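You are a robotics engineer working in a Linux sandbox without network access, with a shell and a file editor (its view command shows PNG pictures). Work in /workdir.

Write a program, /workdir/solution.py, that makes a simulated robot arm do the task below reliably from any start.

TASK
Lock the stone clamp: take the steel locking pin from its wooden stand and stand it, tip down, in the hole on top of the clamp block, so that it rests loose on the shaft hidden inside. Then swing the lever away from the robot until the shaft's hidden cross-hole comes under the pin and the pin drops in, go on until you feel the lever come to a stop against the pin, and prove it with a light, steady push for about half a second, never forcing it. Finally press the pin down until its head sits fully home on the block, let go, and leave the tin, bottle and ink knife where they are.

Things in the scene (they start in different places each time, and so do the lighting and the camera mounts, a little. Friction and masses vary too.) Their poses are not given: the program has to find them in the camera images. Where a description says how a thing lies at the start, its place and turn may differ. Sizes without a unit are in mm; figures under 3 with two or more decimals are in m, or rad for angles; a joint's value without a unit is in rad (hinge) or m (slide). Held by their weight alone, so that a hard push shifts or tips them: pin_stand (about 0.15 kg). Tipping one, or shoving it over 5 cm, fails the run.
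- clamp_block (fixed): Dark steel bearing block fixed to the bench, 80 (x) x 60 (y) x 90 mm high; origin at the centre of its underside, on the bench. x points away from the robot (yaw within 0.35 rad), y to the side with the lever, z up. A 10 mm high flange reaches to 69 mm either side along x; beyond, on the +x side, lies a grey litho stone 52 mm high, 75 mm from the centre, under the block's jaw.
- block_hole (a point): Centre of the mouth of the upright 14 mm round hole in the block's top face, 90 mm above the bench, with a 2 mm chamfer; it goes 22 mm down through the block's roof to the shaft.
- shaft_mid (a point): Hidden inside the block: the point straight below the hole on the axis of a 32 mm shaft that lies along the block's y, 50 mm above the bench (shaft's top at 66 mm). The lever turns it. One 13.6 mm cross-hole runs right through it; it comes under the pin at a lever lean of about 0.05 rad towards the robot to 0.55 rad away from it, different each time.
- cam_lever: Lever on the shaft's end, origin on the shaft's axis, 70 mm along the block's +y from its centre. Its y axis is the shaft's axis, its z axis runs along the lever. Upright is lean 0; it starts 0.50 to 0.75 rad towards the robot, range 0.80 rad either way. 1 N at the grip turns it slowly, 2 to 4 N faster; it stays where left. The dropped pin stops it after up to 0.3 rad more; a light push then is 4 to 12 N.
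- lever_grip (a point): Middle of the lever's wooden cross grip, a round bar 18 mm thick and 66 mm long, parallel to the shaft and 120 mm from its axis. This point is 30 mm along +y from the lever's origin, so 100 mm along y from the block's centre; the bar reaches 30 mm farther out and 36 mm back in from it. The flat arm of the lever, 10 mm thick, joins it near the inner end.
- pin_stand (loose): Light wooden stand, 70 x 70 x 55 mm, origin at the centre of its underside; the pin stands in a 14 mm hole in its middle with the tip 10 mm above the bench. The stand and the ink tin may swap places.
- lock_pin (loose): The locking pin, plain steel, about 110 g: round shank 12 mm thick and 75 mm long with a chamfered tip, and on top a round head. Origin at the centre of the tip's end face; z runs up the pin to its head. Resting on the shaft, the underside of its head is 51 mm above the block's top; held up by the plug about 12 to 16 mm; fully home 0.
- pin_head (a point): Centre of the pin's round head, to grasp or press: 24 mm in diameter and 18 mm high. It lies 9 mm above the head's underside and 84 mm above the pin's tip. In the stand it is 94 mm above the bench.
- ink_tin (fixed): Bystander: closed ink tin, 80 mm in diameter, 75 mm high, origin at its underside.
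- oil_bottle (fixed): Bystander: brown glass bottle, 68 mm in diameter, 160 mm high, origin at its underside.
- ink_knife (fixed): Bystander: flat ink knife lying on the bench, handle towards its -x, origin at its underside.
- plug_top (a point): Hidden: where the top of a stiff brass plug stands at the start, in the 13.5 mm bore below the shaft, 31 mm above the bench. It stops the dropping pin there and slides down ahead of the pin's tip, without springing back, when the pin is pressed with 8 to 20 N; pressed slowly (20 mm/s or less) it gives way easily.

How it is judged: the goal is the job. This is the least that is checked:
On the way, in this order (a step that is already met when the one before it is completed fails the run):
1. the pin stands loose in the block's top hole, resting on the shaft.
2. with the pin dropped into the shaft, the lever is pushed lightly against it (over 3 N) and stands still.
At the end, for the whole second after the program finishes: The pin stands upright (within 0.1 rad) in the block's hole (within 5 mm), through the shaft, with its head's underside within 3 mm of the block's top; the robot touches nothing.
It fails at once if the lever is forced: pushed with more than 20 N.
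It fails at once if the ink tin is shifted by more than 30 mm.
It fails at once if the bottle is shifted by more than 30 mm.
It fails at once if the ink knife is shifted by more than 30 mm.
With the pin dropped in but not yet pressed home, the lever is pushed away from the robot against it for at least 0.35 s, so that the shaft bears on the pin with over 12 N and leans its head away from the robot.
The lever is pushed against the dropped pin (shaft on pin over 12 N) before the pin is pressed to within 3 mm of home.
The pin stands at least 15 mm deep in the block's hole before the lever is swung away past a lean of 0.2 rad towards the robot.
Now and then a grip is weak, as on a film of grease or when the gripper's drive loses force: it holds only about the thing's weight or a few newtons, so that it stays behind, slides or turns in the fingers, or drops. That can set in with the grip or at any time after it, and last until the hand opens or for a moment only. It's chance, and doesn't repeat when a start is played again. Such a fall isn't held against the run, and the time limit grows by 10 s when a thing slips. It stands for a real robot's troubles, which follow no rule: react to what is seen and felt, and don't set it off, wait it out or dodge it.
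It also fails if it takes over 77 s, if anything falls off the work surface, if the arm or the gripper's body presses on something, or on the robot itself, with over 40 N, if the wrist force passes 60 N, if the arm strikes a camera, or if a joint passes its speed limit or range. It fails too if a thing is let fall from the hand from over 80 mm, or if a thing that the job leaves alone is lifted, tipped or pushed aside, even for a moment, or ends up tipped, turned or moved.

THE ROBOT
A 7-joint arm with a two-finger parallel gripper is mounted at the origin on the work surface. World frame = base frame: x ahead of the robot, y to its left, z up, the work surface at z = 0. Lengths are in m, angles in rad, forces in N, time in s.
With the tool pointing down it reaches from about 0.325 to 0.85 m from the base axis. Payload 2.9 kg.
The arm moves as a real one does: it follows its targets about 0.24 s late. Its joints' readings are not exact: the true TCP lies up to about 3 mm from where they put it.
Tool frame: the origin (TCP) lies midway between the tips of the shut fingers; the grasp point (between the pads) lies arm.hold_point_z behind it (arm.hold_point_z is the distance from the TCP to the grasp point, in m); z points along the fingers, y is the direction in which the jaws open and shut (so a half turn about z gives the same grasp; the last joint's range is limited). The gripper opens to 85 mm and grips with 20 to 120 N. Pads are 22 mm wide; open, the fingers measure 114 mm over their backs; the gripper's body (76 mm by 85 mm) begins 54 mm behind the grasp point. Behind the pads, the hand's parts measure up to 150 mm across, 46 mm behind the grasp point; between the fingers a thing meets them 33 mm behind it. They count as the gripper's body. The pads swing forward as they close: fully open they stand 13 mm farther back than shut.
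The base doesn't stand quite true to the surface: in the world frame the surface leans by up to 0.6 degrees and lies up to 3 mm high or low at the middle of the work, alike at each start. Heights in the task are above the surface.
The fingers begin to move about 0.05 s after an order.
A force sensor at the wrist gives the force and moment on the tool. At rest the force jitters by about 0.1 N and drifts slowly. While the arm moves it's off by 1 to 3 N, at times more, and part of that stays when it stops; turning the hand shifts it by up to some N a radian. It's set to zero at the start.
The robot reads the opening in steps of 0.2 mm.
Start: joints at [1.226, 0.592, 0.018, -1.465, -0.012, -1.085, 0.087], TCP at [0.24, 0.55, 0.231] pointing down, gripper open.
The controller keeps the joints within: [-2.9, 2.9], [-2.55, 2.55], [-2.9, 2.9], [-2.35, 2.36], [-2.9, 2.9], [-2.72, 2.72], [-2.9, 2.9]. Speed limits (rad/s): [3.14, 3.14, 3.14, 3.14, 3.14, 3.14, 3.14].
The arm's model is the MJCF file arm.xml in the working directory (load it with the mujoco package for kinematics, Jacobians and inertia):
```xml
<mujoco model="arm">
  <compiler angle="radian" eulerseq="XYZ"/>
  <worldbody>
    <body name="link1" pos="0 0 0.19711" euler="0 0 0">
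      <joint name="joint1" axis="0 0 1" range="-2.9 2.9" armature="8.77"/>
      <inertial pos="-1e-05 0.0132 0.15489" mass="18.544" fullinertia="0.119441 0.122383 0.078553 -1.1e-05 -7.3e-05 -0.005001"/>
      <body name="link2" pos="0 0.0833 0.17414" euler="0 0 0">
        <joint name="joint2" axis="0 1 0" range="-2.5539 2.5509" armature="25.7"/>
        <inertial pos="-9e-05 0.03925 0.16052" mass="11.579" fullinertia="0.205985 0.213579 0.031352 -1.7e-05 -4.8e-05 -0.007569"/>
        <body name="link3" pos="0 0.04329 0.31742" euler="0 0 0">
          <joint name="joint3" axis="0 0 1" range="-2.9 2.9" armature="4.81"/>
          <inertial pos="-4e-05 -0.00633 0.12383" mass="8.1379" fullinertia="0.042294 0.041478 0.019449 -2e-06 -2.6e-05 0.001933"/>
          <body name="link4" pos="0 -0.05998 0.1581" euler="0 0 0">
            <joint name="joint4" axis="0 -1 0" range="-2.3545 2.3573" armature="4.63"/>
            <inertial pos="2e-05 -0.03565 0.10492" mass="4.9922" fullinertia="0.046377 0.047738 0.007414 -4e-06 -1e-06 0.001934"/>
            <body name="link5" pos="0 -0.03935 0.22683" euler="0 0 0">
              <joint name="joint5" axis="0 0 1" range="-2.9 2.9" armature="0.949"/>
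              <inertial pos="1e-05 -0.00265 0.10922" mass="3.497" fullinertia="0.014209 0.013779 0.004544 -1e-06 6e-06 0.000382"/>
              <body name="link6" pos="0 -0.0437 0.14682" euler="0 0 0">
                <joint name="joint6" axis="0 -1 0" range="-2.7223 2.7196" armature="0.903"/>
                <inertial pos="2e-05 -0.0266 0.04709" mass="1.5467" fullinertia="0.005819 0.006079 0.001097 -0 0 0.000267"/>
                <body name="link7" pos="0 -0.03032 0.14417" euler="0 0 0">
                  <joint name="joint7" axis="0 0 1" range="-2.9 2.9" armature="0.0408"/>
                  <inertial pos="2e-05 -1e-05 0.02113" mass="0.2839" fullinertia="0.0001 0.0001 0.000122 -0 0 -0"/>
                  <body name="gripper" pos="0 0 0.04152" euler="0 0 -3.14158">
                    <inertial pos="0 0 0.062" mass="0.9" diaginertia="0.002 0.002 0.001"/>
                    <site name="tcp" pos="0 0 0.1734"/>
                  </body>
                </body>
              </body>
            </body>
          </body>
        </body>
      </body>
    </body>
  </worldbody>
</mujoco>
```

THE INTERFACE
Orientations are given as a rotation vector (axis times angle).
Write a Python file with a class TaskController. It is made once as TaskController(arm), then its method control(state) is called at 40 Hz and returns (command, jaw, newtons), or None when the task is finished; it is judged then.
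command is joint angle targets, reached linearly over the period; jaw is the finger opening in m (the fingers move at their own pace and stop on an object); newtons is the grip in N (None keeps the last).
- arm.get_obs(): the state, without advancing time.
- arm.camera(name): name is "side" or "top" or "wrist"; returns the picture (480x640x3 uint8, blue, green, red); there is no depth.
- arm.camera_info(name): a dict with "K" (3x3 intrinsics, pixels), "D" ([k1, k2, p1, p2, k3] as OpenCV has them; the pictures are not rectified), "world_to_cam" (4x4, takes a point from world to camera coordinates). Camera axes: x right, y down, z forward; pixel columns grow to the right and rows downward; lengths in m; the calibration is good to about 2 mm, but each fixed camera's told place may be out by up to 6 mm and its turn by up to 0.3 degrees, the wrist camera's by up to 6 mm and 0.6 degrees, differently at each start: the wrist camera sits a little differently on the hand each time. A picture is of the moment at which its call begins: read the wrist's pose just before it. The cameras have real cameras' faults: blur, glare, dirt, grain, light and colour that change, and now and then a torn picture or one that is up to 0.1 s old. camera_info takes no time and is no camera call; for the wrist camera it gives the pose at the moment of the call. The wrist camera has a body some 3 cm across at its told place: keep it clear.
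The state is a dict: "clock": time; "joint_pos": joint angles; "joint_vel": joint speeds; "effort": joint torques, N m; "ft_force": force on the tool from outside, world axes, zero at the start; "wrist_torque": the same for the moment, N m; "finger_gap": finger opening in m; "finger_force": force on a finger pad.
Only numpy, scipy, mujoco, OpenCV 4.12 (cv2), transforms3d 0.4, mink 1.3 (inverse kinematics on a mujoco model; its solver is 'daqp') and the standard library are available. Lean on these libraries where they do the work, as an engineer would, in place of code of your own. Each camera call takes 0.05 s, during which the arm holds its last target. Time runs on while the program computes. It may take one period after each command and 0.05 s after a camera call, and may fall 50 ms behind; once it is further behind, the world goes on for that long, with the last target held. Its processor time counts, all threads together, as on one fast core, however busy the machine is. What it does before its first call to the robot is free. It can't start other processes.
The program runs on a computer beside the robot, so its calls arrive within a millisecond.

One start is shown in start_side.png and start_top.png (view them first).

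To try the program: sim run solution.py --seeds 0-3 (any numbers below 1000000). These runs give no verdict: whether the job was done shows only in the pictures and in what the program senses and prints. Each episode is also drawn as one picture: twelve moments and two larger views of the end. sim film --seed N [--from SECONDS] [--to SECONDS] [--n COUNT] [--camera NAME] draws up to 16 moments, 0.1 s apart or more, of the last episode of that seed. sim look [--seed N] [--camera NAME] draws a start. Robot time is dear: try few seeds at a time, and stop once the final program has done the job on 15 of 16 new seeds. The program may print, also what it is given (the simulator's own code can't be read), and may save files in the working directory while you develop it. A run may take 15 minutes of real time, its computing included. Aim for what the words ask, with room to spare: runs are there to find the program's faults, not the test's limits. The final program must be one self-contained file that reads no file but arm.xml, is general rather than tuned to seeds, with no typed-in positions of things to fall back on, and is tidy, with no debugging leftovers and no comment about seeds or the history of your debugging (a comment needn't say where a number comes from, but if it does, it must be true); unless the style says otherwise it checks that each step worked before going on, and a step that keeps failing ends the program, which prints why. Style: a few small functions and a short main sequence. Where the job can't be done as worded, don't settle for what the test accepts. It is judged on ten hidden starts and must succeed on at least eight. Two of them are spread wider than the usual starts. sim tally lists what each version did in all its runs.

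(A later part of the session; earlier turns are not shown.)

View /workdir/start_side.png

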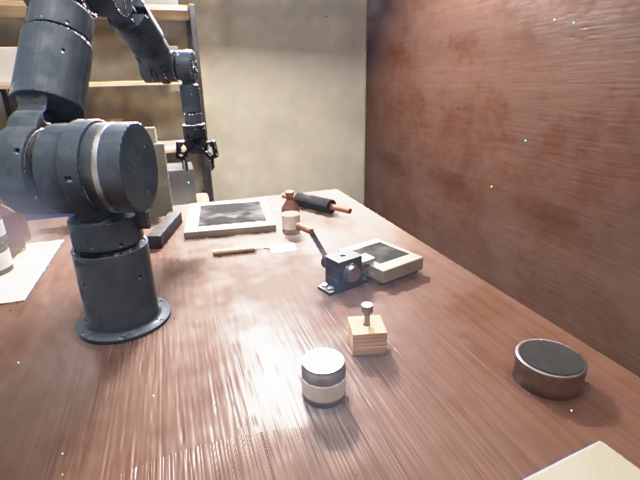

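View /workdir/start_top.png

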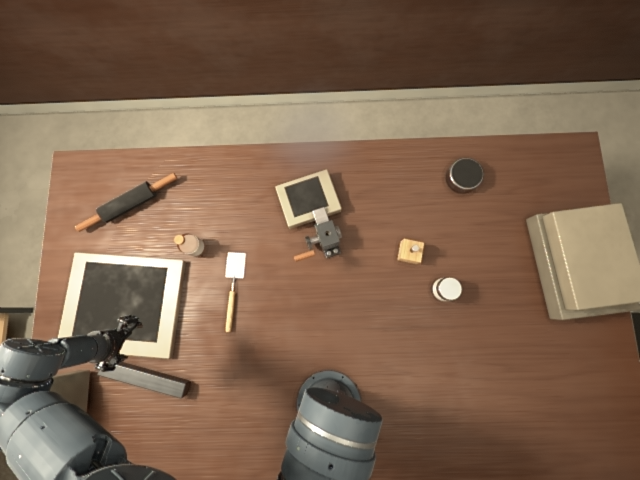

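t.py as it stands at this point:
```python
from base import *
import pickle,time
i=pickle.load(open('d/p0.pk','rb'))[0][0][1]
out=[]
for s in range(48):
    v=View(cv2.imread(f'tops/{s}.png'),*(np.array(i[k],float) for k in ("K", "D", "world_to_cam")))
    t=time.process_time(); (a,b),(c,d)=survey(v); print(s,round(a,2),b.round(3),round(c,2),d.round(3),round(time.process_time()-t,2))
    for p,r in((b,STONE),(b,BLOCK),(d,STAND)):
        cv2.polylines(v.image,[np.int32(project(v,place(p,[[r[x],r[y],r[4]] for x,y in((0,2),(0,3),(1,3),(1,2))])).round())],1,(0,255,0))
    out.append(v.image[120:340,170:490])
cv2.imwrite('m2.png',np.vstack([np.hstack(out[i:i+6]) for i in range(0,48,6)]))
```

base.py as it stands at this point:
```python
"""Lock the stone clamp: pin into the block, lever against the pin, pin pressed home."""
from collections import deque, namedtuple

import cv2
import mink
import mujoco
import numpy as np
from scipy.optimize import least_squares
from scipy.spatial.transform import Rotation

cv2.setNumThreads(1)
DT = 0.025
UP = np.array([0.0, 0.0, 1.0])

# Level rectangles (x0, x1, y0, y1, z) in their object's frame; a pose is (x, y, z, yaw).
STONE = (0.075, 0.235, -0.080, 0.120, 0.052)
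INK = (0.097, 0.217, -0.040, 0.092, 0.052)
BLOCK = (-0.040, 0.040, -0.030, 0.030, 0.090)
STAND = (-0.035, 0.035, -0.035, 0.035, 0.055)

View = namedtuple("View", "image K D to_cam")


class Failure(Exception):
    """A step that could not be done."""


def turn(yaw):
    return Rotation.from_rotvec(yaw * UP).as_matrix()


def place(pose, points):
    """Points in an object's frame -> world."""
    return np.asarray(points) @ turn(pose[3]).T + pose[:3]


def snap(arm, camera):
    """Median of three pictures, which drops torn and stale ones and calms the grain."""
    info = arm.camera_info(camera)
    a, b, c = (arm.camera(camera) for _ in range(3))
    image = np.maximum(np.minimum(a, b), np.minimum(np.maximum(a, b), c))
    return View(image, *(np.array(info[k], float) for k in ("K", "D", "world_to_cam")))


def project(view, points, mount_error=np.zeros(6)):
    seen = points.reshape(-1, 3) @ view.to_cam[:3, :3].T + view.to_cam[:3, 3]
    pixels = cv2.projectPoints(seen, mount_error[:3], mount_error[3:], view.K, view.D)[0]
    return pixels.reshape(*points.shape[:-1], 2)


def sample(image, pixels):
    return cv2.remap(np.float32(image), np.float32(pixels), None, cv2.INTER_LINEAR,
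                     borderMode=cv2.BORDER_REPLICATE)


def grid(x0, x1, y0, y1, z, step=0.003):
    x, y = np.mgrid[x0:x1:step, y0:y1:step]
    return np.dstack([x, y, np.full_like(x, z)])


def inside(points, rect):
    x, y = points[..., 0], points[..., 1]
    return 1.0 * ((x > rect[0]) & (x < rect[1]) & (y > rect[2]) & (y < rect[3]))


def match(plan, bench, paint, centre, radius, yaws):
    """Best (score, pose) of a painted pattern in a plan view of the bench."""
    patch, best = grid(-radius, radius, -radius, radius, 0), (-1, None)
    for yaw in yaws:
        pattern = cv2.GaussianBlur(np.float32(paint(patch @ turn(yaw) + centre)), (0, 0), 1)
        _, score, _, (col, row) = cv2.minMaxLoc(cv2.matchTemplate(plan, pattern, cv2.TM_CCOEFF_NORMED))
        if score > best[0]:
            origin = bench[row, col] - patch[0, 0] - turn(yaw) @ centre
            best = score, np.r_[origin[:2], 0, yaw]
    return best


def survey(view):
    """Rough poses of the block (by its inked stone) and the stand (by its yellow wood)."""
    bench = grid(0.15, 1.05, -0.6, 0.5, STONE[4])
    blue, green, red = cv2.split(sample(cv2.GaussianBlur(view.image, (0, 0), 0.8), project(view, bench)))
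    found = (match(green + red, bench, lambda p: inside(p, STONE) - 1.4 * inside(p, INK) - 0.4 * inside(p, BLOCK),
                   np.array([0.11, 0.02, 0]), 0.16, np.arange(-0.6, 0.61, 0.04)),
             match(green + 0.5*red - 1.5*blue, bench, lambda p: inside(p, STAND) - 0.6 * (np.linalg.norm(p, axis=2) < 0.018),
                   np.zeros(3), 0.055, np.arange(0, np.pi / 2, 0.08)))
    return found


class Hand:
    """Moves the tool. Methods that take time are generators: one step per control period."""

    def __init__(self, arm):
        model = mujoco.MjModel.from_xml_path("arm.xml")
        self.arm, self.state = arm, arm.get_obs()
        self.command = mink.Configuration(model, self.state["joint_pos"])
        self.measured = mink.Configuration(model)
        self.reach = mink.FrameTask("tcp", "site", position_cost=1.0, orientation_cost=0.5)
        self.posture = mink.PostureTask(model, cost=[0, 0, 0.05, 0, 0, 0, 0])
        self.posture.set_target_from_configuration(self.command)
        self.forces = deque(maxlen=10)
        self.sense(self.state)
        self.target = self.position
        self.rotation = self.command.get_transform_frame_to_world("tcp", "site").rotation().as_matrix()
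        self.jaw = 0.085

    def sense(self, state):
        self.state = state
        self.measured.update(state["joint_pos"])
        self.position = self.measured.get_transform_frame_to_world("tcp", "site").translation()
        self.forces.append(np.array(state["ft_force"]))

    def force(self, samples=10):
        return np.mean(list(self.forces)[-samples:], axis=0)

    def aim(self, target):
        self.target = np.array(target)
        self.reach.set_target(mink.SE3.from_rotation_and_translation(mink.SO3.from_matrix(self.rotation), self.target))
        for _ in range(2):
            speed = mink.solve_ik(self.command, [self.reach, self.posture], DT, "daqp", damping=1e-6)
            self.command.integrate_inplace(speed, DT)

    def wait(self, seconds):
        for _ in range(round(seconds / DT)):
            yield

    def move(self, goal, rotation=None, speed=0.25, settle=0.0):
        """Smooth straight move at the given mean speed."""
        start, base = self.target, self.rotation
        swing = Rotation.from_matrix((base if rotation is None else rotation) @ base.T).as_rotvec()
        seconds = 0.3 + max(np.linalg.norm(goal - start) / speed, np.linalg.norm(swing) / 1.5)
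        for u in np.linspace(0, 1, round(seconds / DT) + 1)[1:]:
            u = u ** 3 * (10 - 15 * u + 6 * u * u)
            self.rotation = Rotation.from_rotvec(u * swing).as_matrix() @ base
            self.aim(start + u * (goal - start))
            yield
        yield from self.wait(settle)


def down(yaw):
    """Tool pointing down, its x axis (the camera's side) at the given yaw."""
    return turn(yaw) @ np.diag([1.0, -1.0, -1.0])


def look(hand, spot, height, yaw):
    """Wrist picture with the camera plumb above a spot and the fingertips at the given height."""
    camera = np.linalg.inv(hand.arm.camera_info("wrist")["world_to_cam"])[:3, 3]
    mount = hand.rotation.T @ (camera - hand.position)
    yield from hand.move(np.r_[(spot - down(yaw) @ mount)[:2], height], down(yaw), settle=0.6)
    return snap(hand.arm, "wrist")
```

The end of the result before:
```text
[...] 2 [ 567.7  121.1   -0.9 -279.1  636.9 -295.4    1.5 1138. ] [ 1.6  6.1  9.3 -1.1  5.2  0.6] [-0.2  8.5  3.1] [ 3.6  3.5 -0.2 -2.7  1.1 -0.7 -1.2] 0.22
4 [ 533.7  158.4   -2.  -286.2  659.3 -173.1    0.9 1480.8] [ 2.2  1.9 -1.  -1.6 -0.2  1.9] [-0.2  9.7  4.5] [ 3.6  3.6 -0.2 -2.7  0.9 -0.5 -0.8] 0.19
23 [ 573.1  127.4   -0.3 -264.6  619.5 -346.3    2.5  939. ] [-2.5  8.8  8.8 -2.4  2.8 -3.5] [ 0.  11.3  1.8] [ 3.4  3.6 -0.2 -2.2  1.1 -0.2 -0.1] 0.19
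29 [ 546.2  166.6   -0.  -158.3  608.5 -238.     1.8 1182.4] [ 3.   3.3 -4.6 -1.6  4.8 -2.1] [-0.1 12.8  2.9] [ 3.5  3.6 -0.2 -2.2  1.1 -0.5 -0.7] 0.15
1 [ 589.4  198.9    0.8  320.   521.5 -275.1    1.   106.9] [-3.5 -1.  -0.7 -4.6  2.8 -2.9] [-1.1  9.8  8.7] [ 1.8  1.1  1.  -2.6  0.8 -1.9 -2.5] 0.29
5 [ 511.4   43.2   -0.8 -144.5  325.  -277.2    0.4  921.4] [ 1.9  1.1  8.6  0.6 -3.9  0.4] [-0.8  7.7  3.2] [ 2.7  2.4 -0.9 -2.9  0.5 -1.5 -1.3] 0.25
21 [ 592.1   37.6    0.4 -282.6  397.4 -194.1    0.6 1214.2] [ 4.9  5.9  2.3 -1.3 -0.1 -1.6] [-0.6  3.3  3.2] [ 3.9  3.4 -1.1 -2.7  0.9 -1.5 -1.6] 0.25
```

```bash
cd /workdir; cat > solution.py <<'E'
"""Lock the stone clamp: pin into the block, lever against the pin, pin pressed home."""
from collections import deque, namedtuple

import cv2
import mink
import mujoco
import numpy as np
from scipy.optimize import least_squares
from scipy.spatial.transform import Rotation

cv2.setNumThreads(1)
DT = 0.025
UP = np.array([0.0, 0.0, 1.0])

# Level rectangles (x0, x1, y0, y1, z) in their object's frame. The stone and its ink patch are
# fixed to the block, and still show when a picture is too dark for the steel.
STONE = (0.075, 0.235, -0.080, 0.120, 0.052)
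INK = (0.1005, 0.2205, -0.040, 0.090, 0.053)
BLOCK = (-0.040, 0.040, -0.030, 0.030, 0.090)
STAND = (-0.035, 0.035, -0.035, 0.035, 0.055)

BLOCK_TOP, SHAFT_TOP, SHAFT_AXIS = 0.090, 0.066, 0.050
HEAD_WIDTH, HEAD_HEIGHT, HEAD_TO_TIP, HEAD_IN_STAND = 0.024, 0.018, 0.084, 0.094
LEVER_LENGTH, LEVER_Y, BAR_RADIUS, PAD_WIDTH = 0.120, 0.100, 0.009, 0.022
CLEAR = 0.200  # fingertip height that clears everything on the bench
GRIP_FORCE, PROOF_FORCE, HOME_FORCE = 60.0, 7.0, 28.0

View = namedtuple("View", "image K D to_cam")


class Failure(Exception):
    """A step that could not be done."""


# ---------------------------------------------------------------- geometry

def turn(yaw):
    return Rotation.from_rotvec(yaw * UP).as_matrix()


def down(yaw):
    """Tool pointing down, with its x axis (the camera's side) at the given yaw."""
    return turn(yaw) @ np.diag([1.0, -1.0, -1.0])


def place(pose, points):
    """Object frame -> world. A pose is (x, y, z, yaw, tilt about x, tilt about y)."""
    return np.asarray(points) @ Rotation.from_euler("zxy", pose[3:]).as_matrix().T + pose[:3]


def grid(x0, x1, y0, y1, z, step=0.003):
    x, y = np.mgrid[x0:x1:step, y0:y1:step]
    return np.dstack([x, y, np.full_like(x, z)])


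def inside(points, rect):
    x, y = points[..., 0], points[..., 1]
    return 1.0 * ((x > rect[0]) & (x < rect[1]) & (y > rect[2]) & (y < rect[3]))


def outline(rect, darker):
    """Rows of (point, normal) along a rectangle; normals face the darker side (+1 out, -1 in)."""
    x0, x1, y0, y1, z = rect
    corners = np.array([[x0, y0, z], [x1, y0, z], [x1, y1, z], [x0, y1, z]])
    sides = np.roll(corners, -1, axis=0) - corners
    normals = darker * np.cross(sides, UP) / np.linalg.norm(sides, axis=1, keepdims=True)
    return np.vstack([np.c_[corners + u * sides, normals] for u in np.linspace(0.1, 0.9, 16)])


# ---------------------------------------------------------------- vision

def snap(arm, camera):
    """Median of three pictures, which drops a torn or stale one and calms the grain."""
    a, b = arm.camera(camera), arm.camera(camera)
    info = arm.camera_info(camera)
    image = np.clip(arm.camera(camera), np.minimum(a, b), np.maximum(a, b))
    return View(image, *(np.array(info[key], float) for key in ("K", "D", "world_to_cam")))


def project(view, points, mount_error=np.zeros(6)):
    seen = points.reshape(-1, 3) @ view.to_cam[:3, :3].T + view.to_cam[:3, 3]
    pixels = cv2.projectPoints(seen, mount_error[:3], mount_error[3:], view.K, view.D)[0]
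    return pixels.reshape(*points.shape[:-1], 2)


def sample(image, pixels):
    smooth = cv2.GaussianBlur(np.float32(image), (0, 0), 0.8)
    return cv2.remap(smooth, np.float32(pixels), None, cv2.INTER_LINEAR, borderMode=cv2.BORDER_REPLICATE)


def match(plan, bench, paint, centre, radius, yaws):
    """Best (score, pose) of a painted pattern in a plan view of the bench."""
    patch, best = grid(-radius, radius, -radius, radius, 0), (-1, None)
    for yaw in yaws:
        pattern = cv2.GaussianBlur(np.float32(paint(patch @ turn(yaw) + centre)), (0, 0), 1)
        _, score, _, (col, row) = cv2.minMaxLoc(cv2.matchTemplate(plan, pattern, cv2.TM_CCOEFF_NORMED))
        if score > best[0]:
            origin = bench[row, col] - patch[0, 0] - turn(yaw) @ centre
            best = score, np.r_[origin[:2], 0, yaw, 0, 0]
    return best


def survey(view):
    """Rough poses of the block (by its inked stone) and the stand (by its yellow wood)."""
    bench = grid(0.15, 1.05, -0.6, 0.5, STONE[4])
    blue, green, red = cv2.split(sample(view.image, project(view, bench)))
    block_score, block = match(
        green + red, bench, lambda p: inside(p, STONE) - 1.4 * inside(p, INK) - 0.4 * inside(p, BLOCK),
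        [0.11, 0.02, 0], 0.16, np.arange(-0.6, 0.61, 0.04))
    stand_score, stand = match(
        2 * green + red - 3 * blue, bench, lambda p: inside(p, STAND) - 0.6 * (np.linalg.norm(p, axis=2) < 0.018),
        [0, 0, 0], 0.055, np.arange(0, np.pi / 2, 0.08))
    if min(block_score, stand_score) < 0.4:
        raise Failure("the top camera does not show the block and the stand")
    return block, stand


def find_edges(view, pose, mount_error, edges, reach):
    """Outline rows that have a bright-to-dark edge within reach, its pixels and its image normals."""
    steps = np.arange(-reach, reach, 0.00025)
    pixels = project(view, place(pose, edges[:, None, :3] + steps[:, None] * edges[:, None, 3:]), mount_error)
    profiles = sample(cv2.medianBlur(view.image, 3), pixels).mean(axis=2)
    in_picture = np.all((pixels > 4) & (pixels < np.array(view.image.shape[1::-1]) - 4), axis=2)
    fall = -np.gradient(cv2.GaussianBlur(profiles, (13, 1), 2), axis=1) * in_picture
    strength, middle = fall.max(axis=1), len(steps) // 2
    seen = in_picture[:, middle] & (strength > 0.2 * np.percentile(strength, 80))
    beside = place(pose, edges[:, :3] + 0.001 * np.cross(edges[:, 3:], UP))
    along = project(view, beside, mount_error) - pixels[:, middle]
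    across = along[:, ::-1] * [1, -1] / np.linalg.norm(along, axis=1, keepdims=True)
    return edges[seen], pixels[seen, fall.argmax(axis=1)[seen]], across[seen]


def refine(block, stand, block_views, stand_views):
    """Fit both poses, the wrist camera's mount error and the edges' bloom to the wrist pictures.

    Also returns the share of edge points that agree with the fit in the worst picture.
    """
    shots = [(view, slice(0, 6), np.vstack([outline(STONE, 1), outline(INK, -1)])) for view in block_views]
    shots += [(view, slice(6, 12), outline(STAND, 1)) for view in stand_views]
    mount, bloom = slice(12, 18), 18
    fit = guess = np.r_[block, stand, np.zeros(7)]
    spread = np.r_[[0.01, 0.01, 0.002, 0.2, 0.005, 0.005] * 2, [0.005] * 3, [0.003] * 3, 0.0005]

    def misses(x):
        return [np.sum((project(view, place(x[pose], e[:, :3] + x[bloom] * e[:, 3:]), x[mount]) - pixels) * across, 1)
                for view, pose, e, pixels, across in found]

    def cost(x):
        miss = np.concatenate(misses(x)) / tolerance
        return np.r_[np.sign(miss) * np.sqrt(np.log1p(miss ** 2)), (x - guess) / spread]

    for reach, tolerance in (0.020, 4.0), (0.008, 1.5), (0.003, 0.7):
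        found = [(view, pose, *find_edges(view, fit[pose], fit[mount], edges, reach)) for view, pose, edges in shots]
        fit = least_squares(cost, fit, x_scale=spread, max_nfev=15).x
    return fit[:6], fit[6:12], min(np.sum(abs(miss) < 1.5) / max(len(miss), 30) for miss in misses(fit))


# ---------------------------------------------------------------- motion

class Hand:
    """Moves the tool. Whatever takes time is a generator that yields once per control period."""

    def __init__(self, arm):
        model, state = mujoco.MjModel.from_xml_path("arm.xml"), arm.get_obs()
        self.arm, self.jaw, self.forces = arm, 0.085, deque(maxlen=10)
        self.command, self.measured = mink.Configuration(model, state["joint_pos"]), mink.Configuration(model)
        self.tool_task = mink.FrameTask("tcp", "site", position_cost=1.0, orientation_cost=0.5)
        self.elbow_task = mink.PostureTask(model, cost=[0, 0, 0.05, 0, 0, 0, 0])
        self.elbow_task.set_target_from_configuration(self.command)
        self.sense(state)
        self.target = self.position
        self.rotation = self.command.get_transform_frame_to_world("tcp", "site").rotation().as_matrix()

    def sense(self, state):
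        self.measured.update(state["joint_pos"])
        self.position = self.measured.get_transform_frame_to_world("tcp", "site").translation()
        self.gap = state["finger_gap"]
        self.forces.append(np.array(state["ft_force"]))

    def force(self, samples=10):
        return np.mean(list(self.forces)[-samples:], axis=0)

    def aim(self, target):
        self.target = np.array(target)
        self.tool_task.set_target(
            mink.SE3.from_rotation_and_translation(mink.SO3.from_matrix(self.rotation), self.target))
        for _ in range(2):
            speed = mink.solve_ik(self.command, [self.tool_task, self.elbow_task], DT, "daqp", damping=1e-4)
            self.command.integrate_inplace(speed, DT)

    def move(self, goal, rotation=None, speed=0.25, settle=0.0):
        """Smooth straight move at about the given mean speed."""
        start, base = self.target, self.rotation
        swing = Rotation.from_matrix((base if rotation is None else rotation) @ base.T).as_rotvec()
        seconds = 0.3 + max(np.linalg.norm(goal - start) / speed, np.linalg.norm(swing) / 1.4)
        for u in np.linspace(0, 1, round(seconds / DT) + 1)[1:]:
            u = u ** 3 * (10 - 15 * u + 6 * u * u)
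            self.rotation = Rotation.from_rotvec(u * swing).as_matrix() @ base
            self.aim(start + u * (goal - start))
            yield
        yield from wait(settle)

    def rise(self, height=CLEAR, speed=0.2):
        yield from self.move(np.r_[self.target[:2], height], speed=speed)


def wait(seconds):
    for _ in range(round(seconds / DT)):
        yield


def look(hand, spot, yaw):
    """Wrist picture taken with the camera plumb above a spot."""
    camera = np.linalg.inv(hand.arm.camera_info("wrist")["world_to_cam"])[:3, 3]
    mount = hand.rotation.T @ (camera - hand.position)
    yield from hand.move(np.r_[(spot - down(yaw) @ mount)[:2], CLEAR], down(yaw), settle=0.6)
    return snap(hand.arm, "wrist")


def feel(hand, direction, distance, speed, newtons, zero, give=0.0):
    """Advance until resisted with the given force (True) or the distance is covered (False).

    The hand slows as the force builds, and yields sideways at `give` m/s per newton.
    """
    start = hand.position
    while (hand.position - start) @ direction < distance:
        force = hand.force(2) - zero
        resistance = -force @ direction
        if resistance > newtons:
            return True
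        sideways = force + resistance * direction
        sideways -= np.clip(sideways, -1.0, 1.0)
        pace = speed * np.clip(1.2 - resistance / newtons, 0.2, 1)
        hand.aim(hand.target + DT * (pace * direction + give * np.clip(sideways, -5, 5)))
        yield
    return False


# ---------------------------------------------------------------- steps

def locate(hand, top):
    """Poses of block and stand. Views from opposite turns of the hand reveal the camera's mount error."""
    block, stand = survey(top)
    for yaw in 1.5, 1.1:
        views, stone = [], place(block, [0.11, 0.02, 0])
        for spot, side in (stone, 1), (stone, -1), (stand[:3], -1), (stand[:3], 1):
            views.append((yield from look(hand, spot, side * yaw)))
        *poses, agreement = refine(block, stand, views[:2], views[2:])
        if agreement > 0.5:
            return poses
    raise Failure("the wrist pictures do not fit the stone and the stand")


def take_pin(hand, block, stand):
    grasp = place(stand, (HEAD_IN_STAND - hand.arm.hold_point_z) * UP)
    hand.jaw = 0.05
    yield from hand.move(grasp + 0.05 * UP, down(block[3]))
    yield from hand.move(grasp, speed=0.08, settle=0.5)
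    hand.jaw = 0.0
    yield from wait(0.8)
    yield from hand.move(grasp + 0.11 * UP, speed=0.08)


def stand_pin(hand, block):
    tip_down = HEAD_TO_TIP - hand.arm.hold_point_z
    yield from hand.move(place(block, (BLOCK_TOP + tip_down + 0.03) * UP), settle=0.7)
    zero = hand.force()
    yield from feel(hand, -UP, 0.06, 0.015, 4, zero, 0.001)
    yield from hand.move(hand.position + 0.001 * UP)
    hand.jaw = 0.05
    yield from wait(0.5)
    yield from hand.rise()


def swing_lever(hand, block):
    def behind_bar(lean):
        return place(block, [LEVER_LENGTH * np.sin(lean) - BAR_RADIUS - PAD_WIDTH / 2, LEVER_Y,
                             SHAFT_AXIS + LEVER_LENGTH * np.cos(lean) - 0.014])

    lean, hand.jaw = -0.9, 0.0
    yield from hand.move(np.r_[behind_bar(lean)[:2], CLEAR], down(block[3]))
    yield from hand.move(behind_bar(lean), speed=0.12, settle=0.7)
    zero, held = hand.force(), 0
    while held < 1.0 and lean < 0.9:
        push = (zero - hand.force(2)) @ turn(block[3]) @ [np.cos(lean), 0, -np.sin(lean)]
        speed = np.interp(lean, [-0.25, -0.1], [0.3, 0.1])
        lean += DT * (speed if push < 3.5 else 0.004 * (PROOF_FORCE - push))
        held = held + DT if push > 4 else 0
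        hand.aim(behind_bar(lean))
        yield
    yield from hand.move(hand.target - turn(block[3]) @ [0.015, 0, 0], speed=0.05)
    yield from hand.rise()


def press_pin(hand, block):
    home = place(block, (BLOCK_TOP + HEAD_HEIGHT) * UP)
    yield from hand.move(np.r_[home[:2], CLEAR])
    yield from hand.move(home + 0.06 * UP, settle=0.6)
    zero = hand.force()
    yield from feel(hand, -UP, 0.03, 0.025, 4, zero)
    yield from feel(hand, -UP, 0.036, 0.01, HOME_FORCE, zero)
    yield from wait(0.5)
    yield from hand.rise()


def main(hand):
    top = snap(hand.arm, "top")
    block, stand = yield from locate(hand, top)
    yield from take_pin(hand, block, stand)
    yield from stand_pin(hand, block)
    yield from swing_lever(hand, block)
    yield from press_pin(hand, block)


class TaskController:
    def __init__(self, arm):
        self.hand = Hand(arm)
        self.steps = main(self.hand)

    def control(self, state):
        self.hand.sense(state)
        try:
            next(self.steps)
        except StopIteration:
            return None
        except Failure as failure:
            print("Stopped:", failure)
            return None
        return self.hand.command.q, self.hand.jaw, GRIP_FORCE
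E
cat > hook.py <<'E'

# ---- development recorder
import pickle
_REC=dict(views=[],log=[],fits=[],stage=[])
_snap,_refine,_TC=snap,refine,TaskController
def snap(a,c):
    v=_snap(a,c); _REC['views'].append((c,tuple(v))); return v
def refine(*a):
    r=_refine(*a); _REC['fits'].append(r); print('fit',(r[0]*1000).round(1),(r[1][:3]*1000).round(1),round(r[2],2)); return r
class TaskController(_TC):
    def control(s,st):
        r=super().control(st); h=s.hand; g=s.steps; n=[]
        while g is not None and g.gi_frame is not None: n.append(g.gi_code.co_name); g=g.gi_yieldfrom
        _REC['stage'].append('/'.join(n[1:])); _REC['log'].append(np.r_[st['clock'],h.target,h.position,st['ft_force'],h.gap,st['finger_force'],st['wrist_torque']])
        N=len(_REC['log']); f='d/r%07d.pk'%(_REC['views'][0][1][3][2,3]*1e6)
        if N==1: print(f)
        if r is None or N%200==0: pickle.dump(_REC,open(f,'wb'))
        return r
E
cat > go.sh <<'E'
cat solution.py hook.py $2 > dev.py; sim run dev.py --seeds $1 | tee o.txt | grep -v -e printed: -e '^    d/r' | sed 's/(forces.*limit)//'
python - <<'P'
import re,os
for s,f in re.findall(r'seed (\d+): .*?(d/r\d{7}.pk)',open('o.txt').read(),re.S):
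    if os.path.exists(f): os.rename(f,f'd/s{s}.pk')
P
E
cat > lg.py <<'E'
import pickle,sys,numpy as np
from solution import turn
R=pickle.load(open(f'd/s{sys.argv[1]}.pk','rb')); L=np.array(R['log']); b=R['fits'][-1][0]; T=turn(b[3])
t0,t1,k=(float(sys.argv[2]),float(sys.argv[3]),int(sys.argv[4])) if len(sys.argv)>2 else (13,99,10**6)
f=lambda v:' '.join('%7.1f'%x for x in v)
for i,l in enumerate(L):
    if t0<=l[0]<=t1 and (i%k==0 or R['stage'][i]!=R['stage'][i-1]): print('%5.2f'%l[0],f((l[4:7]-b[:3])@T*1e3),'|',f((l[1:4]-l[4:7])@T*1e3),'|',f(l[7:10]@T),'|',f([l[10]*1e3,l[11]]),R['stage'][i])
E
cat > pl.py <<'E'
import pickle,sys,numpy as np,cv2
from solution import turn
rows=[]
for s in sys.argv[1:]:
    R=pickle.load(open(f'd/s{s}.pk','rb')); L=np.array(R['log']); b=R['fits'][-1][0]; F=L[:,7:10]@turn(b[3]); im=np.full((360,1900,3),255,'u1'); X=(L[:,0]-14)*1890/(L[-1,0]-14)
    for y in range(-15,31,5): cv2.line(im,(0,230-7*y),(1900,230-7*y),(215,)*3); cv2.putText(im,str(y),(0,230-7*y),0,.4,(0,0,0))
    for t in range(15,int(L[-1,0]),2): cv2.putText(im,str(t),(int((t-14)*1890/(L[-1,0]-14)),355),0,.4,(0,0,0))
    for v,c in (F[:,0],(0,0,255)),(F[:,1],(0,160,0)),(F[:,2],(255,0,0)),(L[:,10]*500,(0,0,0)),(L[:,11]/4,(200,0,200)): cv2.polylines(im,[np.int32(np.c_[X,230-7*v])],0,c)
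    cv2.putText(im,s,(40,20),0,.7,(0,0,0)); rows.append(im)
cv2.imwrite('m.png',np.vstack(rows))
E
cat > t.py <<'E'
from solution import *
import pickle,time
np.set_printoptions(precision=1,suppress=True,linewidth=200)
rows=[]
for s in (0,2,4,23,29,1,5,21):
    b,st,V=pickle.load(open(f'd/w{s}.pk','rb')); V=[View(*v) for v in V[2:]]
    t=time.process_time(); B,S,a=refine(np.r_[b,0,0],np.r_[st,0,0],[V[0],V[3]],V[4:]); print(s,B*1e3,S*1e3,a,time.process_time()-t)
    g=place(B,grid(-.045,.045,-.04,.04,.09,.00025)); a,b=[sample(V[i].image,project(V[i],g)) for i in(1,2)]
    d=np.array(cv2.phaseCorrelate(a.mean(2),b.mean(2),cv2.createHanningWindow(a.shape[1::-1],cv2.CV_32F))[0])/2
    im=np.uint8(cv2.warpAffine(a,np.c_[np.eye(2),d],a.shape[1::-1])); cv2.circle(im,(160,180),36,(0,255,0)); cv2.rectangle(im,(40,20),(280,340),(0,255,0)); rows.append(im)
cv2.imwrite('m2.png',np.hstack(rows[:5]))
E
python t.py; bash go.sh 4,5; python pl.py 4 5; python lg.py 4
```

View /workdir/m2.png

View /workdir/m.png

```text
0 [ 566.7  124.5   -1.5 -333.5    9.     0.7] [ 666.2 -253.5    2.6  122.2   -0.    -0.2] 0.9354838709677419 0.16507631299999992
2 [ 568.2  121.7   -2.9 -287.5    9.3    1.6] [ 637.1 -295.8    3.5 1130.     0.2    0.7] 0.9368421052631579 0.27852371500000017
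4 [ 534.   158.    -3.2 -285.8    9.5    3.5] [ 659.4 -173.6    2.2 1481.2    0.5    0.3] 0.9361702127659575 0.28414657799999987
23 [ 573.3  127.8   -0.8 -269.9    9.5    2.4] [ 619.6 -346.9    2.8  934.4    0.9    0.2] 0.9387755102040817 0.29783728499999995
29 [ 546.4  165.9   -1.7 -153.9   10.2    1.4] [ 608.6 -238.6    3.5 1189.     0.1    0.3] 0.9387755102040817 0.290411352
1 [588.3 199.2  -1.3 316.2   3.9  -5. ] [ 522.  -275.7    2.   106.4   -1.4    0.3] 0.8059701492537313 0.359757428
5 [ 510.7   43.6   -3.  -153.5    8.3    0.7] [ 325.1 -277.5    2.4  912.8    0.9   -0. ] 0.8313253012048193 0.381136358
21 [ 592.8   37.2   -3.5 -284.4   10.2    0.8] [ 397.5 -194.3    4.8 1214.    -0.3    0.7] 0.9107142857142857 0.3239236830000003
seed 4: ran (46.77 s, 0.24 s of it while the program computed)
  peaks : {'wrist_N': 43.55, 'joint_speed': 0.77}
    fit [ 534.   157.9   -3.2 -285.8    9.6    4.6] [ 659.3 -173.7    2.2] 0.94
seed 5: ran (49.25 s, 0.28 s of it while the program computed)
  peaks : {'wrist_N': 46.72, 'joint_speed': 0.79}
    fit [ 510.8   43.3   -3.1 -152.1    8.2    0. ] [ 324.8 -277.9    2.3] 0.76
seed 4 drawn, picture: /workdir/pics/film_16_4.png
seed 5 drawn, picture: /workdir/pics/film_16_5.png
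2 run
15.14   213.0  -282.7    86.7 |     0.8    -0.2    -6.0 |    -0.7     4.7    -1.7 |    50.0     0.0 take_pin/move/wait
15.64   214.0  -283.1    81.3 |    -0.2     0.2    -0.6 |    -0.7     4.2     0.3 |    50.0     0.0 take_pin/wait
16.44   214.0  -283.1    81.1 |    -0.2     0.3    -0.4 |    -0.9     4.3     2.5 |    22.0    58.7 take_pin/move
18.12   214.0  -283.0   186.6 |    -0.2     0.2     4.1 |     0.3     4.5    -1.0 |    22.0    58.7 stand_pin/move
19.82     9.2    -9.9   188.4 |    -7.9     8.5    -3.1 |    -1.8     5.6    -0.9 |    22.0    58.7 stand_pin/move/wait
20.52     1.5    -1.3   186.1 |    -0.2    -0.1    -1.2 |    -0.6     4.2    -1.2 |    22.0    58.7 stand_pin/feel
23.87     1.5    -1.3   138.6 |    -0.2    -0.1    -3.5 |    -1.2     3.7     6.5 |    22.0    59.4 stand_pin/move
24.19     2.7    -1.0   138.2 |    -1.2    -0.3     1.5 |    -1.9     2.2    19.8 |    22.0    60.7 stand_pin/wait
24.69     1.7    -0.9   136.9 |    -0.2    -0.4     2.8 |    -0.9     4.8    -0.5 |    50.0     0.0 stand_pin/rise/move
25.32     2.0    -1.9   185.7 |    -0.6     0.6    17.5 |    -0.9     4.4    -0.3 |    50.0     0.0 swing_lever/move
27.27  -114.4    99.2   121.3 |     1.2    -0.1    -9.1 |    -1.2     4.2     0.1 |     0.0     0.0 swing_lever/move/wait
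27.97  -113.3    99.4   112.4 |     0.7    -0.3     0.5 |    -0.9     4.2     0.2 |     0.0     0.0 swing_lever
37.24    30.0    99.4   145.5 |     0.9    -0.5     0.2 |    -6.2     3.1     3.1 |     0.0     2.7 swing_lever/move
37.84    21.9    94.1   140.3 |    -6.0     4.8     5.5 |    -1.2     3.9    -0.3 |     0.0     0.0 swing_lever/rise/move
38.42    16.0    98.8   184.2 |    -0.0     0.0    19.0 |    -0.2     5.3     0.4 |     0.0     0.0 press_pin/move
39.57     2.9     2.0   190.3 |    -2.1    -2.8   -22.3 |     0.2     3.6     0.1 |     0.0     0.0 press_pin/move/wait
40.17     0.9    -0.4   168.9 |    -0.1    -0.5    -1.5 |    -0.8     4.2    -0.1 |     0.0     0.0 press_pin/feel
44.19     0.5    -1.1   113.1 |     0.2     0.3    -3.4 |   -10.5     4.0    29.2 |     0.0    14.5 press_pin/wait
44.69     0.6    -1.1   112.9 |     0.2     0.2    -3.2 |   -14.3     3.7    41.1 |     0.0    20.5 press_pin/rise/move
45.47    -0.4    -3.7   175.1 |     1.2     2.9    28.0 |    -1.9     4.0     0.1 |     0.0     0.0
```

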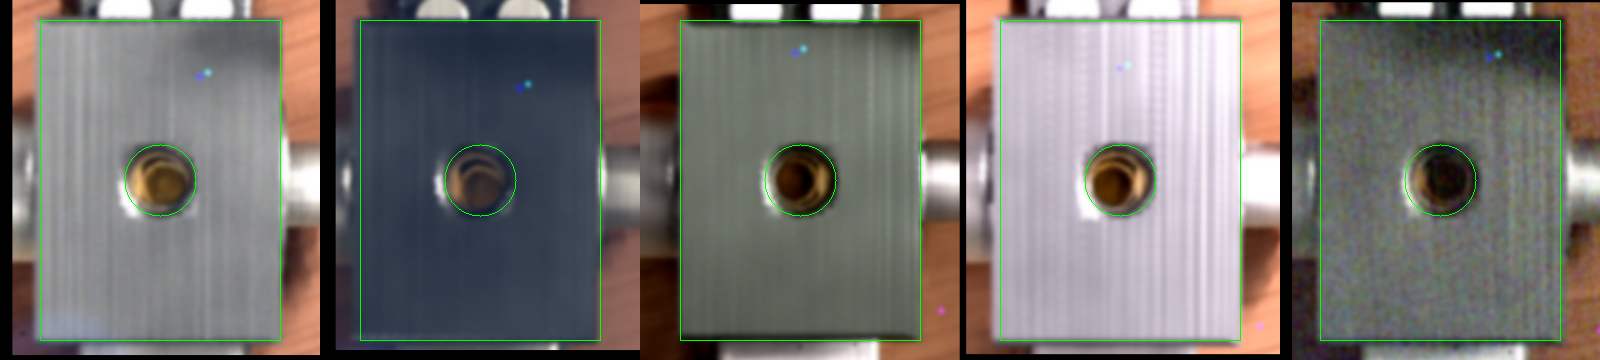

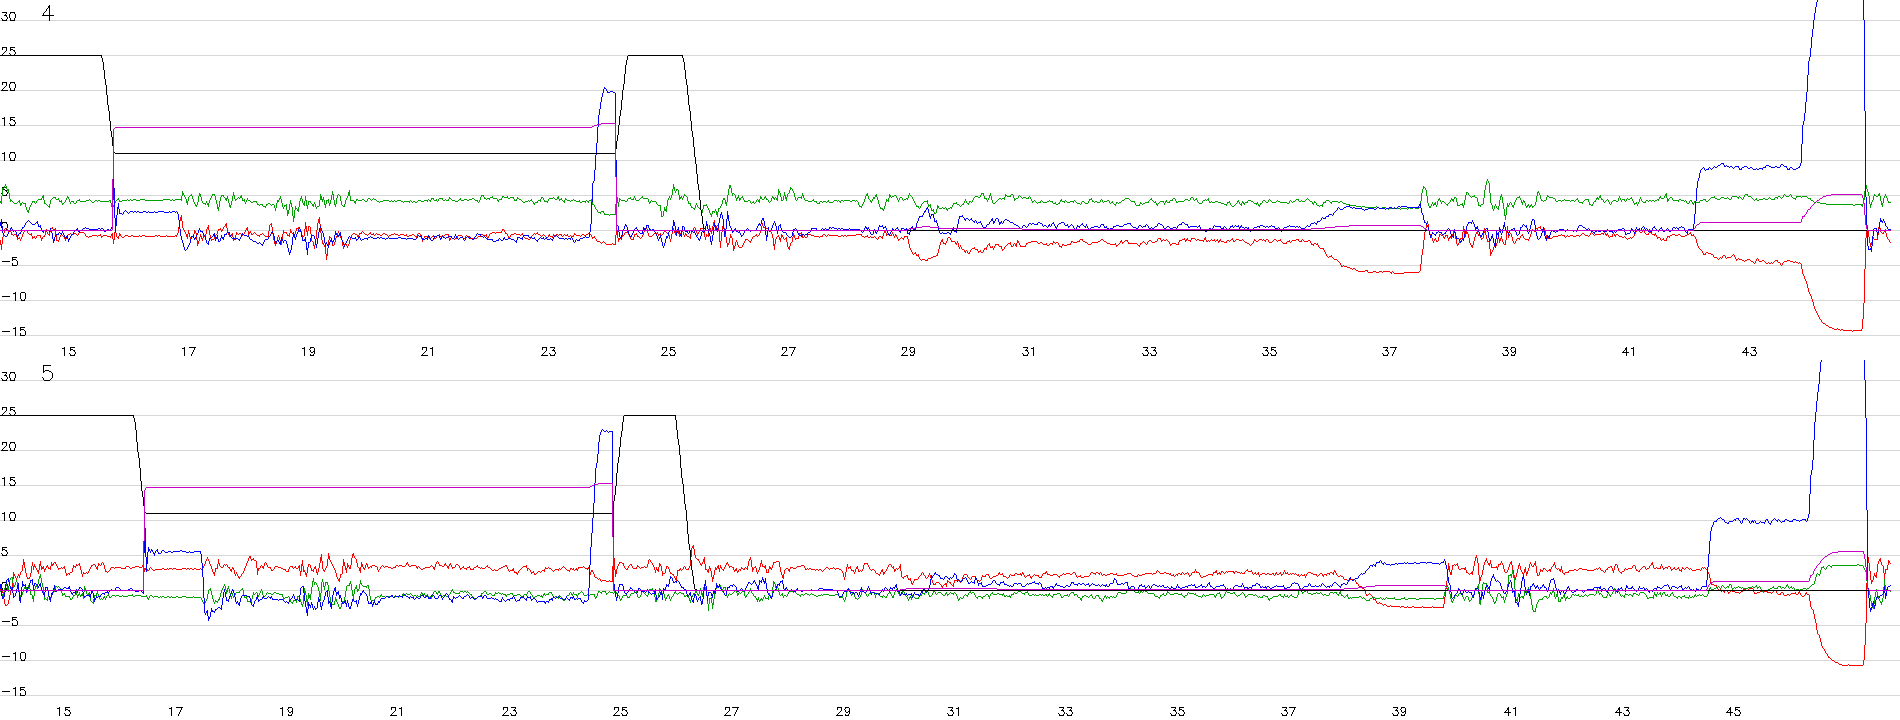

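View /workdir/pics/film_16_4.png

```bash
cd /workdir; python lg.py 4 23.7 24.4 2; python lg.py 4 35.5 37.7 4;  python lg.py 4 42 44.3 4; python lg.py 5
```

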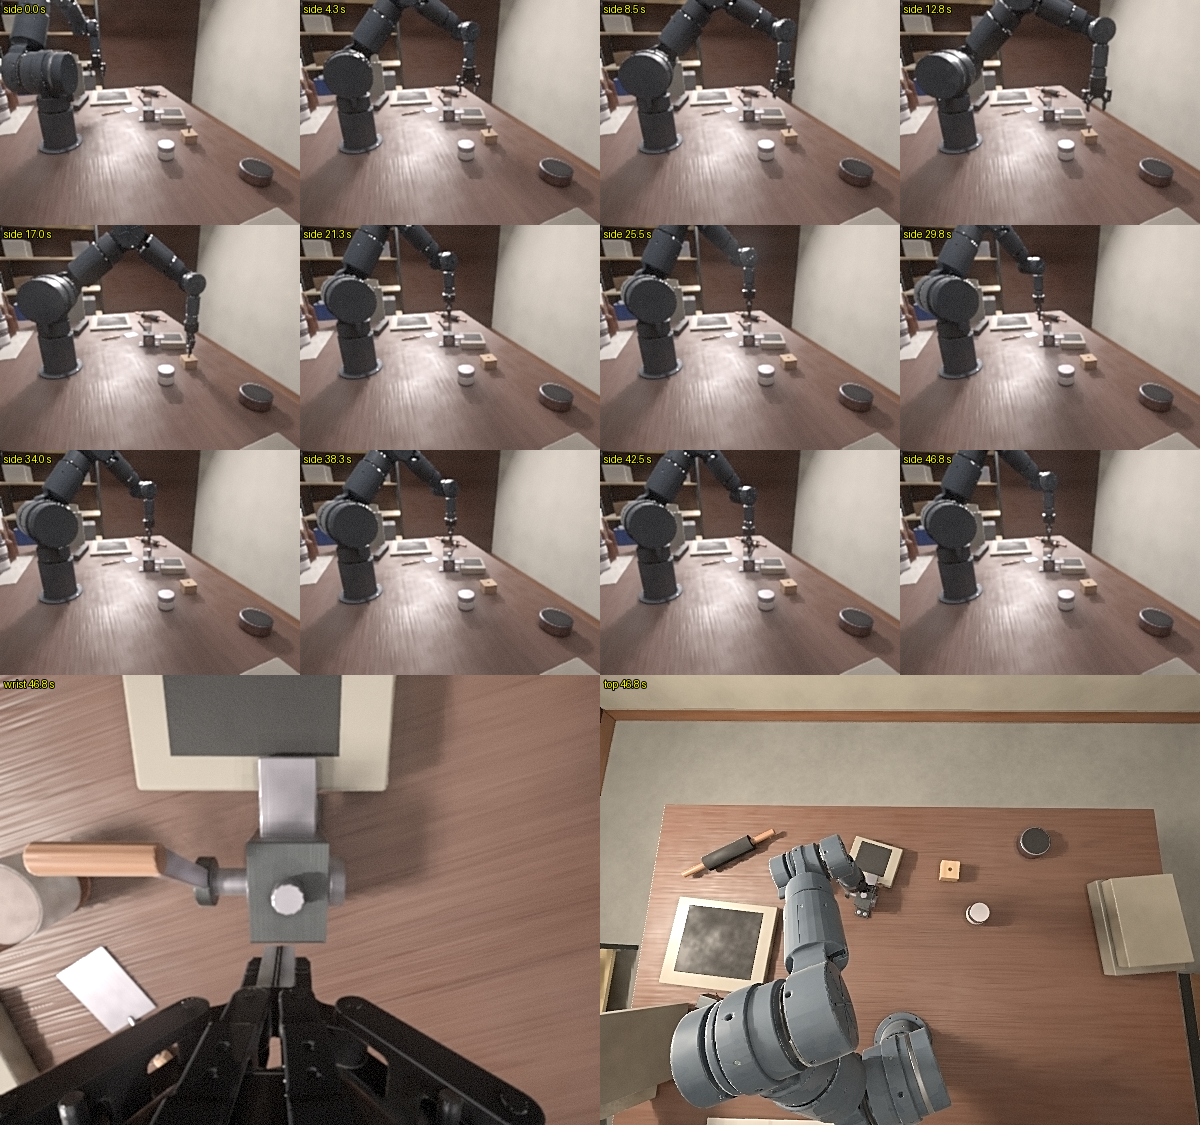

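```text
23.74     1.3    -1.4   140.3 |    -0.0    -0.1    -3.8 |    -1.0     4.0    -1.0 |    22.0    58.7 stand_pin/feel
23.79     1.3    -1.3   139.6 |     0.0    -0.1    -3.8 |    -0.5     3.9    -1.0 |    22.0    58.7 stand_pin/feel
23.84     1.3    -1.3   138.8 |     0.0    -0.1    -3.7 |    -0.7     4.4     1.3 |    22.0    58.7 stand_pin/feel
23.87     1.5    -1.3   138.6 |    -0.2    -0.1    -3.5 |    -1.2     3.7     6.5 |    22.0    59.4 stand_pin/move
23.89     1.8    -1.3   138.6 |    -0.4    -0.2    -3.4 |    -1.0     3.4     7.2 |    22.0    59.5 stand_pin/move
23.94     2.1    -1.3   138.4 |    -0.8    -0.2    -2.5 |    -1.6     2.8    13.2 |    22.0    60.1 stand_pin/move
23.99     2.5    -1.1   138.3 |    -1.1    -0.3    -1.2 |    -1.8     2.4    17.6 |    22.0    60.5 stand_pin/move
24.04     2.7    -1.1   138.2 |    -1.3    -0.3     0.1 |    -1.7     2.6    19.9 |    22.0    60.7 stand_pin/move
24.09     2.7    -1.1   138.2 |    -1.3    -0.3     1.1 |    -2.1     2.2    20.1 |    22.0    60.7 stand_pin/move
24.14     2.7    -1.1   138.2 |    -1.2    -0.3     1.4 |    -2.0     2.1    19.6 |    22.0    60.7 stand_pin/move
24.19     2.7    -1.0   138.2 |    -1.2    -0.3     1.5 |    -1.9     2.2    19.8 |    22.0    60.7 stand_pin/wait
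24.24     2.7    -1.1   138.2 |    -1.2    -0.3     1.4 |    -2.1     2.2    19.5 |    22.0    60.7 stand_pin/wait
24.29     1.8    -0.9   137.2 |    -0.3    -0.4     2.4 |    -1.6     3.4     0.5 |    28.0     0.0 stand_pin/wait
24.34     1.2    -1.0   136.4 |     0.3    -0.3     3.3 |    -1.4     4.2    -1.2 |    35.3     0.0 stand_pin/wait
24.39     2.1    -1.0   137.4 |    -0.6    -0.4     2.3 |    -0.7     4.3     0.3 |    42.7     0.0 stand_pin/wait
35.59    20.9    99.3   149.5 |     3.2    -0.5    -0.9 |    -1.4     4.3     0.5 |     0.0     0.4 swing_lever
35.69    22.0    99.3   149.1 |     3.2    -0.5    -1.0 |    -1.4     4.1     0.3 |     0.0     0.4 swing_lever
35.79    23.1    99.3   148.7 |     3.3    -0.5    -1.0 |    -1.5     4.4     0.6 |     0.0     0.5 swing_lever
35.89    24.1    99.3   148.2 |     3.4    -0.5    -1.0 |    -1.9     4.1     1.1 |     0.0     0.7 swing_lever
35.99    25.2    99.3   147.8 |     3.4    -0.5    -1.0 |    -2.6     3.5     1.3 |     0.0     1.0 swing_lever
36.09    26.2    99.3   147.3 |     3.5    -0.5    -1.0 |    -3.7     4.2     1.9 |     0.0     1.3 swing_lever
36.19    27.2    99.3   146.8 |     3.1    -0.5    -0.9 |    -3.9     4.1     2.1 |     0.0     1.6 swing_lever
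36.29    28.1    99.3   146.4 |     2.3    -0.5    -0.4 |    -4.5     3.9     3.2 |     0.0     2.0 swing_lever
36.39    28.8    99.4   146.0 |     1.7    -0.5    -0.1 |    -5.3     3.9     3.2 |     0.0     2.2 swing_lever
36.49    29.2    99.4   145.8 |     1.3    -0.5     0.1 |    -5.5     3.5     3.2 |     0.0     2.3 swing_lever
36.59    29.5    99.4   145.7 |     1.2    -0.5     0.1 |    -5.8     3.3     3.0 |     0.0     2.5 swing_lever
36.69    29.6    99.4   145.7 |     1.1    -0.5     0.1 |    -6.0     3.4     3.0 |     0.0     2.5 swing_lever
36.79    29.7    99.4   145.6 |     1.0    -0.5     0.1 |    -6.0     3.3     3.1 |     0.0     2.6 swing_lever
36.89    29.8    99.4   145.6 |     1.0    -0.5     0.1 |    -6.0     3.2     3.0 |     0.0     2.6 swing_lever
36.99    29.9    99.4   145.6 |     1.0    -0.5     0.2 |    -5.9     3.1     3.0 |     0.0     2.6 swing_lever
37.09    29.9    99.4   145.6 |     1.0    -0.5     0.1 |    -6.0     3.1     3.1 |     0.0     2.6 swing_lever
37.19    30.0    99.4   145.5 |     1.0    -0.5     0.1 |    -6.0     3.0     3.1 |     0.0     2.7 swing_lever
37.24    30.0    99.4   145.5 |     0.9    -0.5     0.2 |    -6.2     3.1     3.1 |     0.0     2.7 swing_lever/move
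37.29    30.0    99.4   145.5 |     0.7    -0.5     0.2 |    -6.3     3.0     3.3 |     0.0     2.7 swing_lever/move
37.39    30.1    99.4   145.5 |    -1.4    -0.5     0.2 |    -6.1     3.1     3.4 |     0.0     2.7 swing_lever/move
37.49    30.1    99.4   145.5 |    -5.5    -0.5     0.2 |    -6.1     3.0     3.3 |     0.0     2.7 swing_lever/move
37.59    30.1    99.4   145.5 |   -10.0    -0.5     0.2 |    -6.1     3.1     3.2 |     0.0     2.6 swing_lever/move
37.69    29.6    99.0   145.1 |   -12.7    -0.2     0.6 |    -2.4     6.3     1.9 |    -0.0     1.3 swing_lever/move
42.09     0.9    -1.1   130.3 |    -0.1     0.3    -2.8 |    -0.6     3.7    -0.5 |     0.0     0.0 press_pin/feel
42.19     0.9    -1.1   129.2 |    -0.1     0.3    -2.7 |    -0.7     3.6     0.2 |     0.0     0.0 press_pin/feel
42.29     1.0    -1.1   128.6 |    -0.2     0.2    -3.1 |    -2.6     3.9     7.7 |     0.0     3.7 press_pin/feel
42.39     1.0    -1.0   127.8 |    -0.2     0.1    -3.2 |    -3.5     4.3     8.5 |     0.0     4.3 press_pin/feel
42.49     1.0    -1.0   126.9 |    -0.2     0.2    -3.2 |    -3.5     4.6     8.7 |     0.0     4.4 press_pin/feel
42.59     1.0    -1.2   126.0 |    -0.2     0.3    -3.1 |    -4.1     4.3     9.1 |    -0.0     4.5 press_pin/feel
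42.69     0.9    -1.2   125.0 |    -0.2     0.3    -3.0 |    -3.6     4.6     9.4 |    -0.0     4.5 press_pin/feel
42.79     0.9    -1.2   124.1 |    -0.1     0.3    -3.0 |    -4.0     4.4     8.9 |    -0.0     4.4 press_pin/feel
42.89     0.9    -1.2   123.2 |    -0.1     0.3    -3.0 |    -4.0     4.8     9.1 |    -0.0     4.4 press_pin/feel
42.99     0.8    -1.2   122.3 |    -0.1     0.3    -3.0 |    -4.2     4.4     8.6 |    -0.0     4.5 press_pin/feel
43.09     0.8    -1.2   121.5 |    -0.0     0.3    -3.0 |    -4.2     5.0     9.0 |    -0.0     4.5 press_pin/feel
43.19     0.8    -1.2   120.6 |    -0.0     0.3    -3.0 |    -4.6     4.3     8.6 |    -0.0     4.5 press_pin/feel
43.29     0.8    -1.2   119.7 |     0.0     0.3    -3.0 |    -4.5     4.3     8.8 |    -0.0     4.5 press_pin/feel
43.39     0.7    -1.2   118.8 |     0.1     0.3    -3.0 |    -4.6     4.4     8.9 |    -0.0     4.5 press_pin/feel
43.49     0.7    -1.1   117.9 |     0.1     0.3    -2.9 |    -4.7     4.4     9.0 |    -0.0     4.5 press_pin/feel
43.59     0.6    -1.1   117.0 |     0.1     0.3    -2.9 |    -4.3     4.5     9.0 |    -0.0     4.5 press_pin/feel
43.69     0.6    -1.1   116.1 |     0.2     0.3    -2.9 |    -4.6     4.8     9.2 |    -0.0     4.5 press_pin/feel
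43.79     0.6    -1.1   115.2 |     0.2     0.3    -2.9 |    -4.4     4.9     8.6 |    -0.0     4.5 press_pin/feel
43.89     0.5    -1.1   114.3 |     0.2     0.3    -2.9 |    -4.5     4.4     8.6 |    -0.0     4.5 press_pin/feel
43.99     0.5    -1.1   113.4 |     0.3     0.3    -2.9 |    -4.9     4.6     9.7 |    -0.0     5.0 press_pin/feel
44.09     0.5    -1.1   113.2 |     0.2     0.3    -3.3 |    -7.9     4.6    20.5 |     0.0    10.4 press_pin/feel
44.19     0.5    -1.1   113.1 |     0.2     0.3    -3.4 |   -10.5     4.0    29.2 |     0.0    14.5 press_pin/wait
44.29     0.6    -1.1   113.0 |     0.2     0.2    -3.3 |   -12.6     3.9    35.3 |     0.0    17.6 press_pin/wait
13.11  -139.7  -426.7   203.0 |    -0.1    -0.6     0.2 |    -0.6    -0.2    -0.3 |    84.9     0.0 take_pin/move
15.85  -135.3  -345.0    86.9 |     0.1    -0.7    -6.1 |     3.9    -1.3    -0.5 |    50.0     0.0 take_pin/move/wait
16.35  -134.5  -345.3    81.2 |    -0.7    -0.4    -0.4 |     3.1    -0.8     0.2 |    50.0     0.0 take_pin/wait
17.15  -134.5  -345.4    80.9 |    -0.7    -0.2    -0.2 |     3.1    -1.0     5.5 |    22.0    58.7 take_pin/move
18.82  -134.8  -345.3   186.6 |    -0.3    -0.3     4.2 |     3.2    -0.4    -0.9 |    22.0    58.7 stand_pin/move
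20.60    -3.8   -12.1   188.5 |     4.0    10.6    -3.2 |     3.6     0.6    -1.1 |    22.0    58.8 stand_pin/move/wait
21.30     0.1    -1.6   185.3 |     0.2     0.1    -0.4 |     3.6    -0.6    -0.9 |    22.0    58.8 stand_pin/feel
24.62     0.6    -1.5   139.2 |    -0.3    -0.0    -3.6 |     2.8    -0.6     7.0 |    22.0    59.4 stand_pin/move
24.95     2.1    -1.5   138.7 |    -1.6     0.0     1.5 |     1.3    -0.2    22.7 |    22.0    61.0 stand_pin/wait
25.45     0.4    -1.9   137.6 |     0.2     0.4     2.6 |     3.5    -0.8    -0.3 |    50.0     0.0 stand_pin/rise/move
26.07     0.8    -2.6   185.7 |    -0.3     1.1    17.5 |     2.2    -1.0     1.6 |    50.0     0.0 swing_lever/move
28.05  -114.8    99.5   120.7 |     0.9    -0.4    -9.2 |     2.0    -0.5     1.3 |     0.0     0.0 swing_lever/move/wait
28.75  -113.8    99.1   111.8 |     0.5    -0.0     0.5 |     2.8    -0.7     0.2 |     0.0     0.0 swing_lever
39.55    45.7    98.9   136.8 |     0.6     0.0     0.1 |    -2.4    -1.2     3.9 |     0.0     2.7 swing_lever/move
40.15    36.2    94.2   132.4 |    -4.9     4.7     4.5 |     3.5    -0.8    -0.6 |     0.0     0.0 swing_lever/rise/move
40.77    30.9    97.8   183.4 |     0.4     1.1    19.7 |     4.2    -0.8     1.1 |     0.0     0.0 press_pin/move
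41.95     2.5     1.1   189.4 |    -2.4    -2.0   -21.4 |     3.2    -1.3     0.4 |     0.0     0.0 press_pin/move/wait
42.55     0.3    -0.5   168.9 |    -0.2    -0.4    -1.5 |     2.8    -0.7     0.1 |     0.0     0.0 press_pin/feel
46.67    -0.3    -1.0   112.3 |     0.5     0.1    -3.0 |    -6.5     2.1    29.9 |     0.0    14.9 press_pin/wait
47.17    -0.3    -1.0   112.1 |     0.4     0.1    -2.8 |   -10.7     3.4    44.4 |     0.0    22.1 press_pin/rise/move
47.95    -1.8    -3.3   175.6 |     2.0     2.5    27.6 |     3.7    -0.2     0.7 |     0.0     0.0
```

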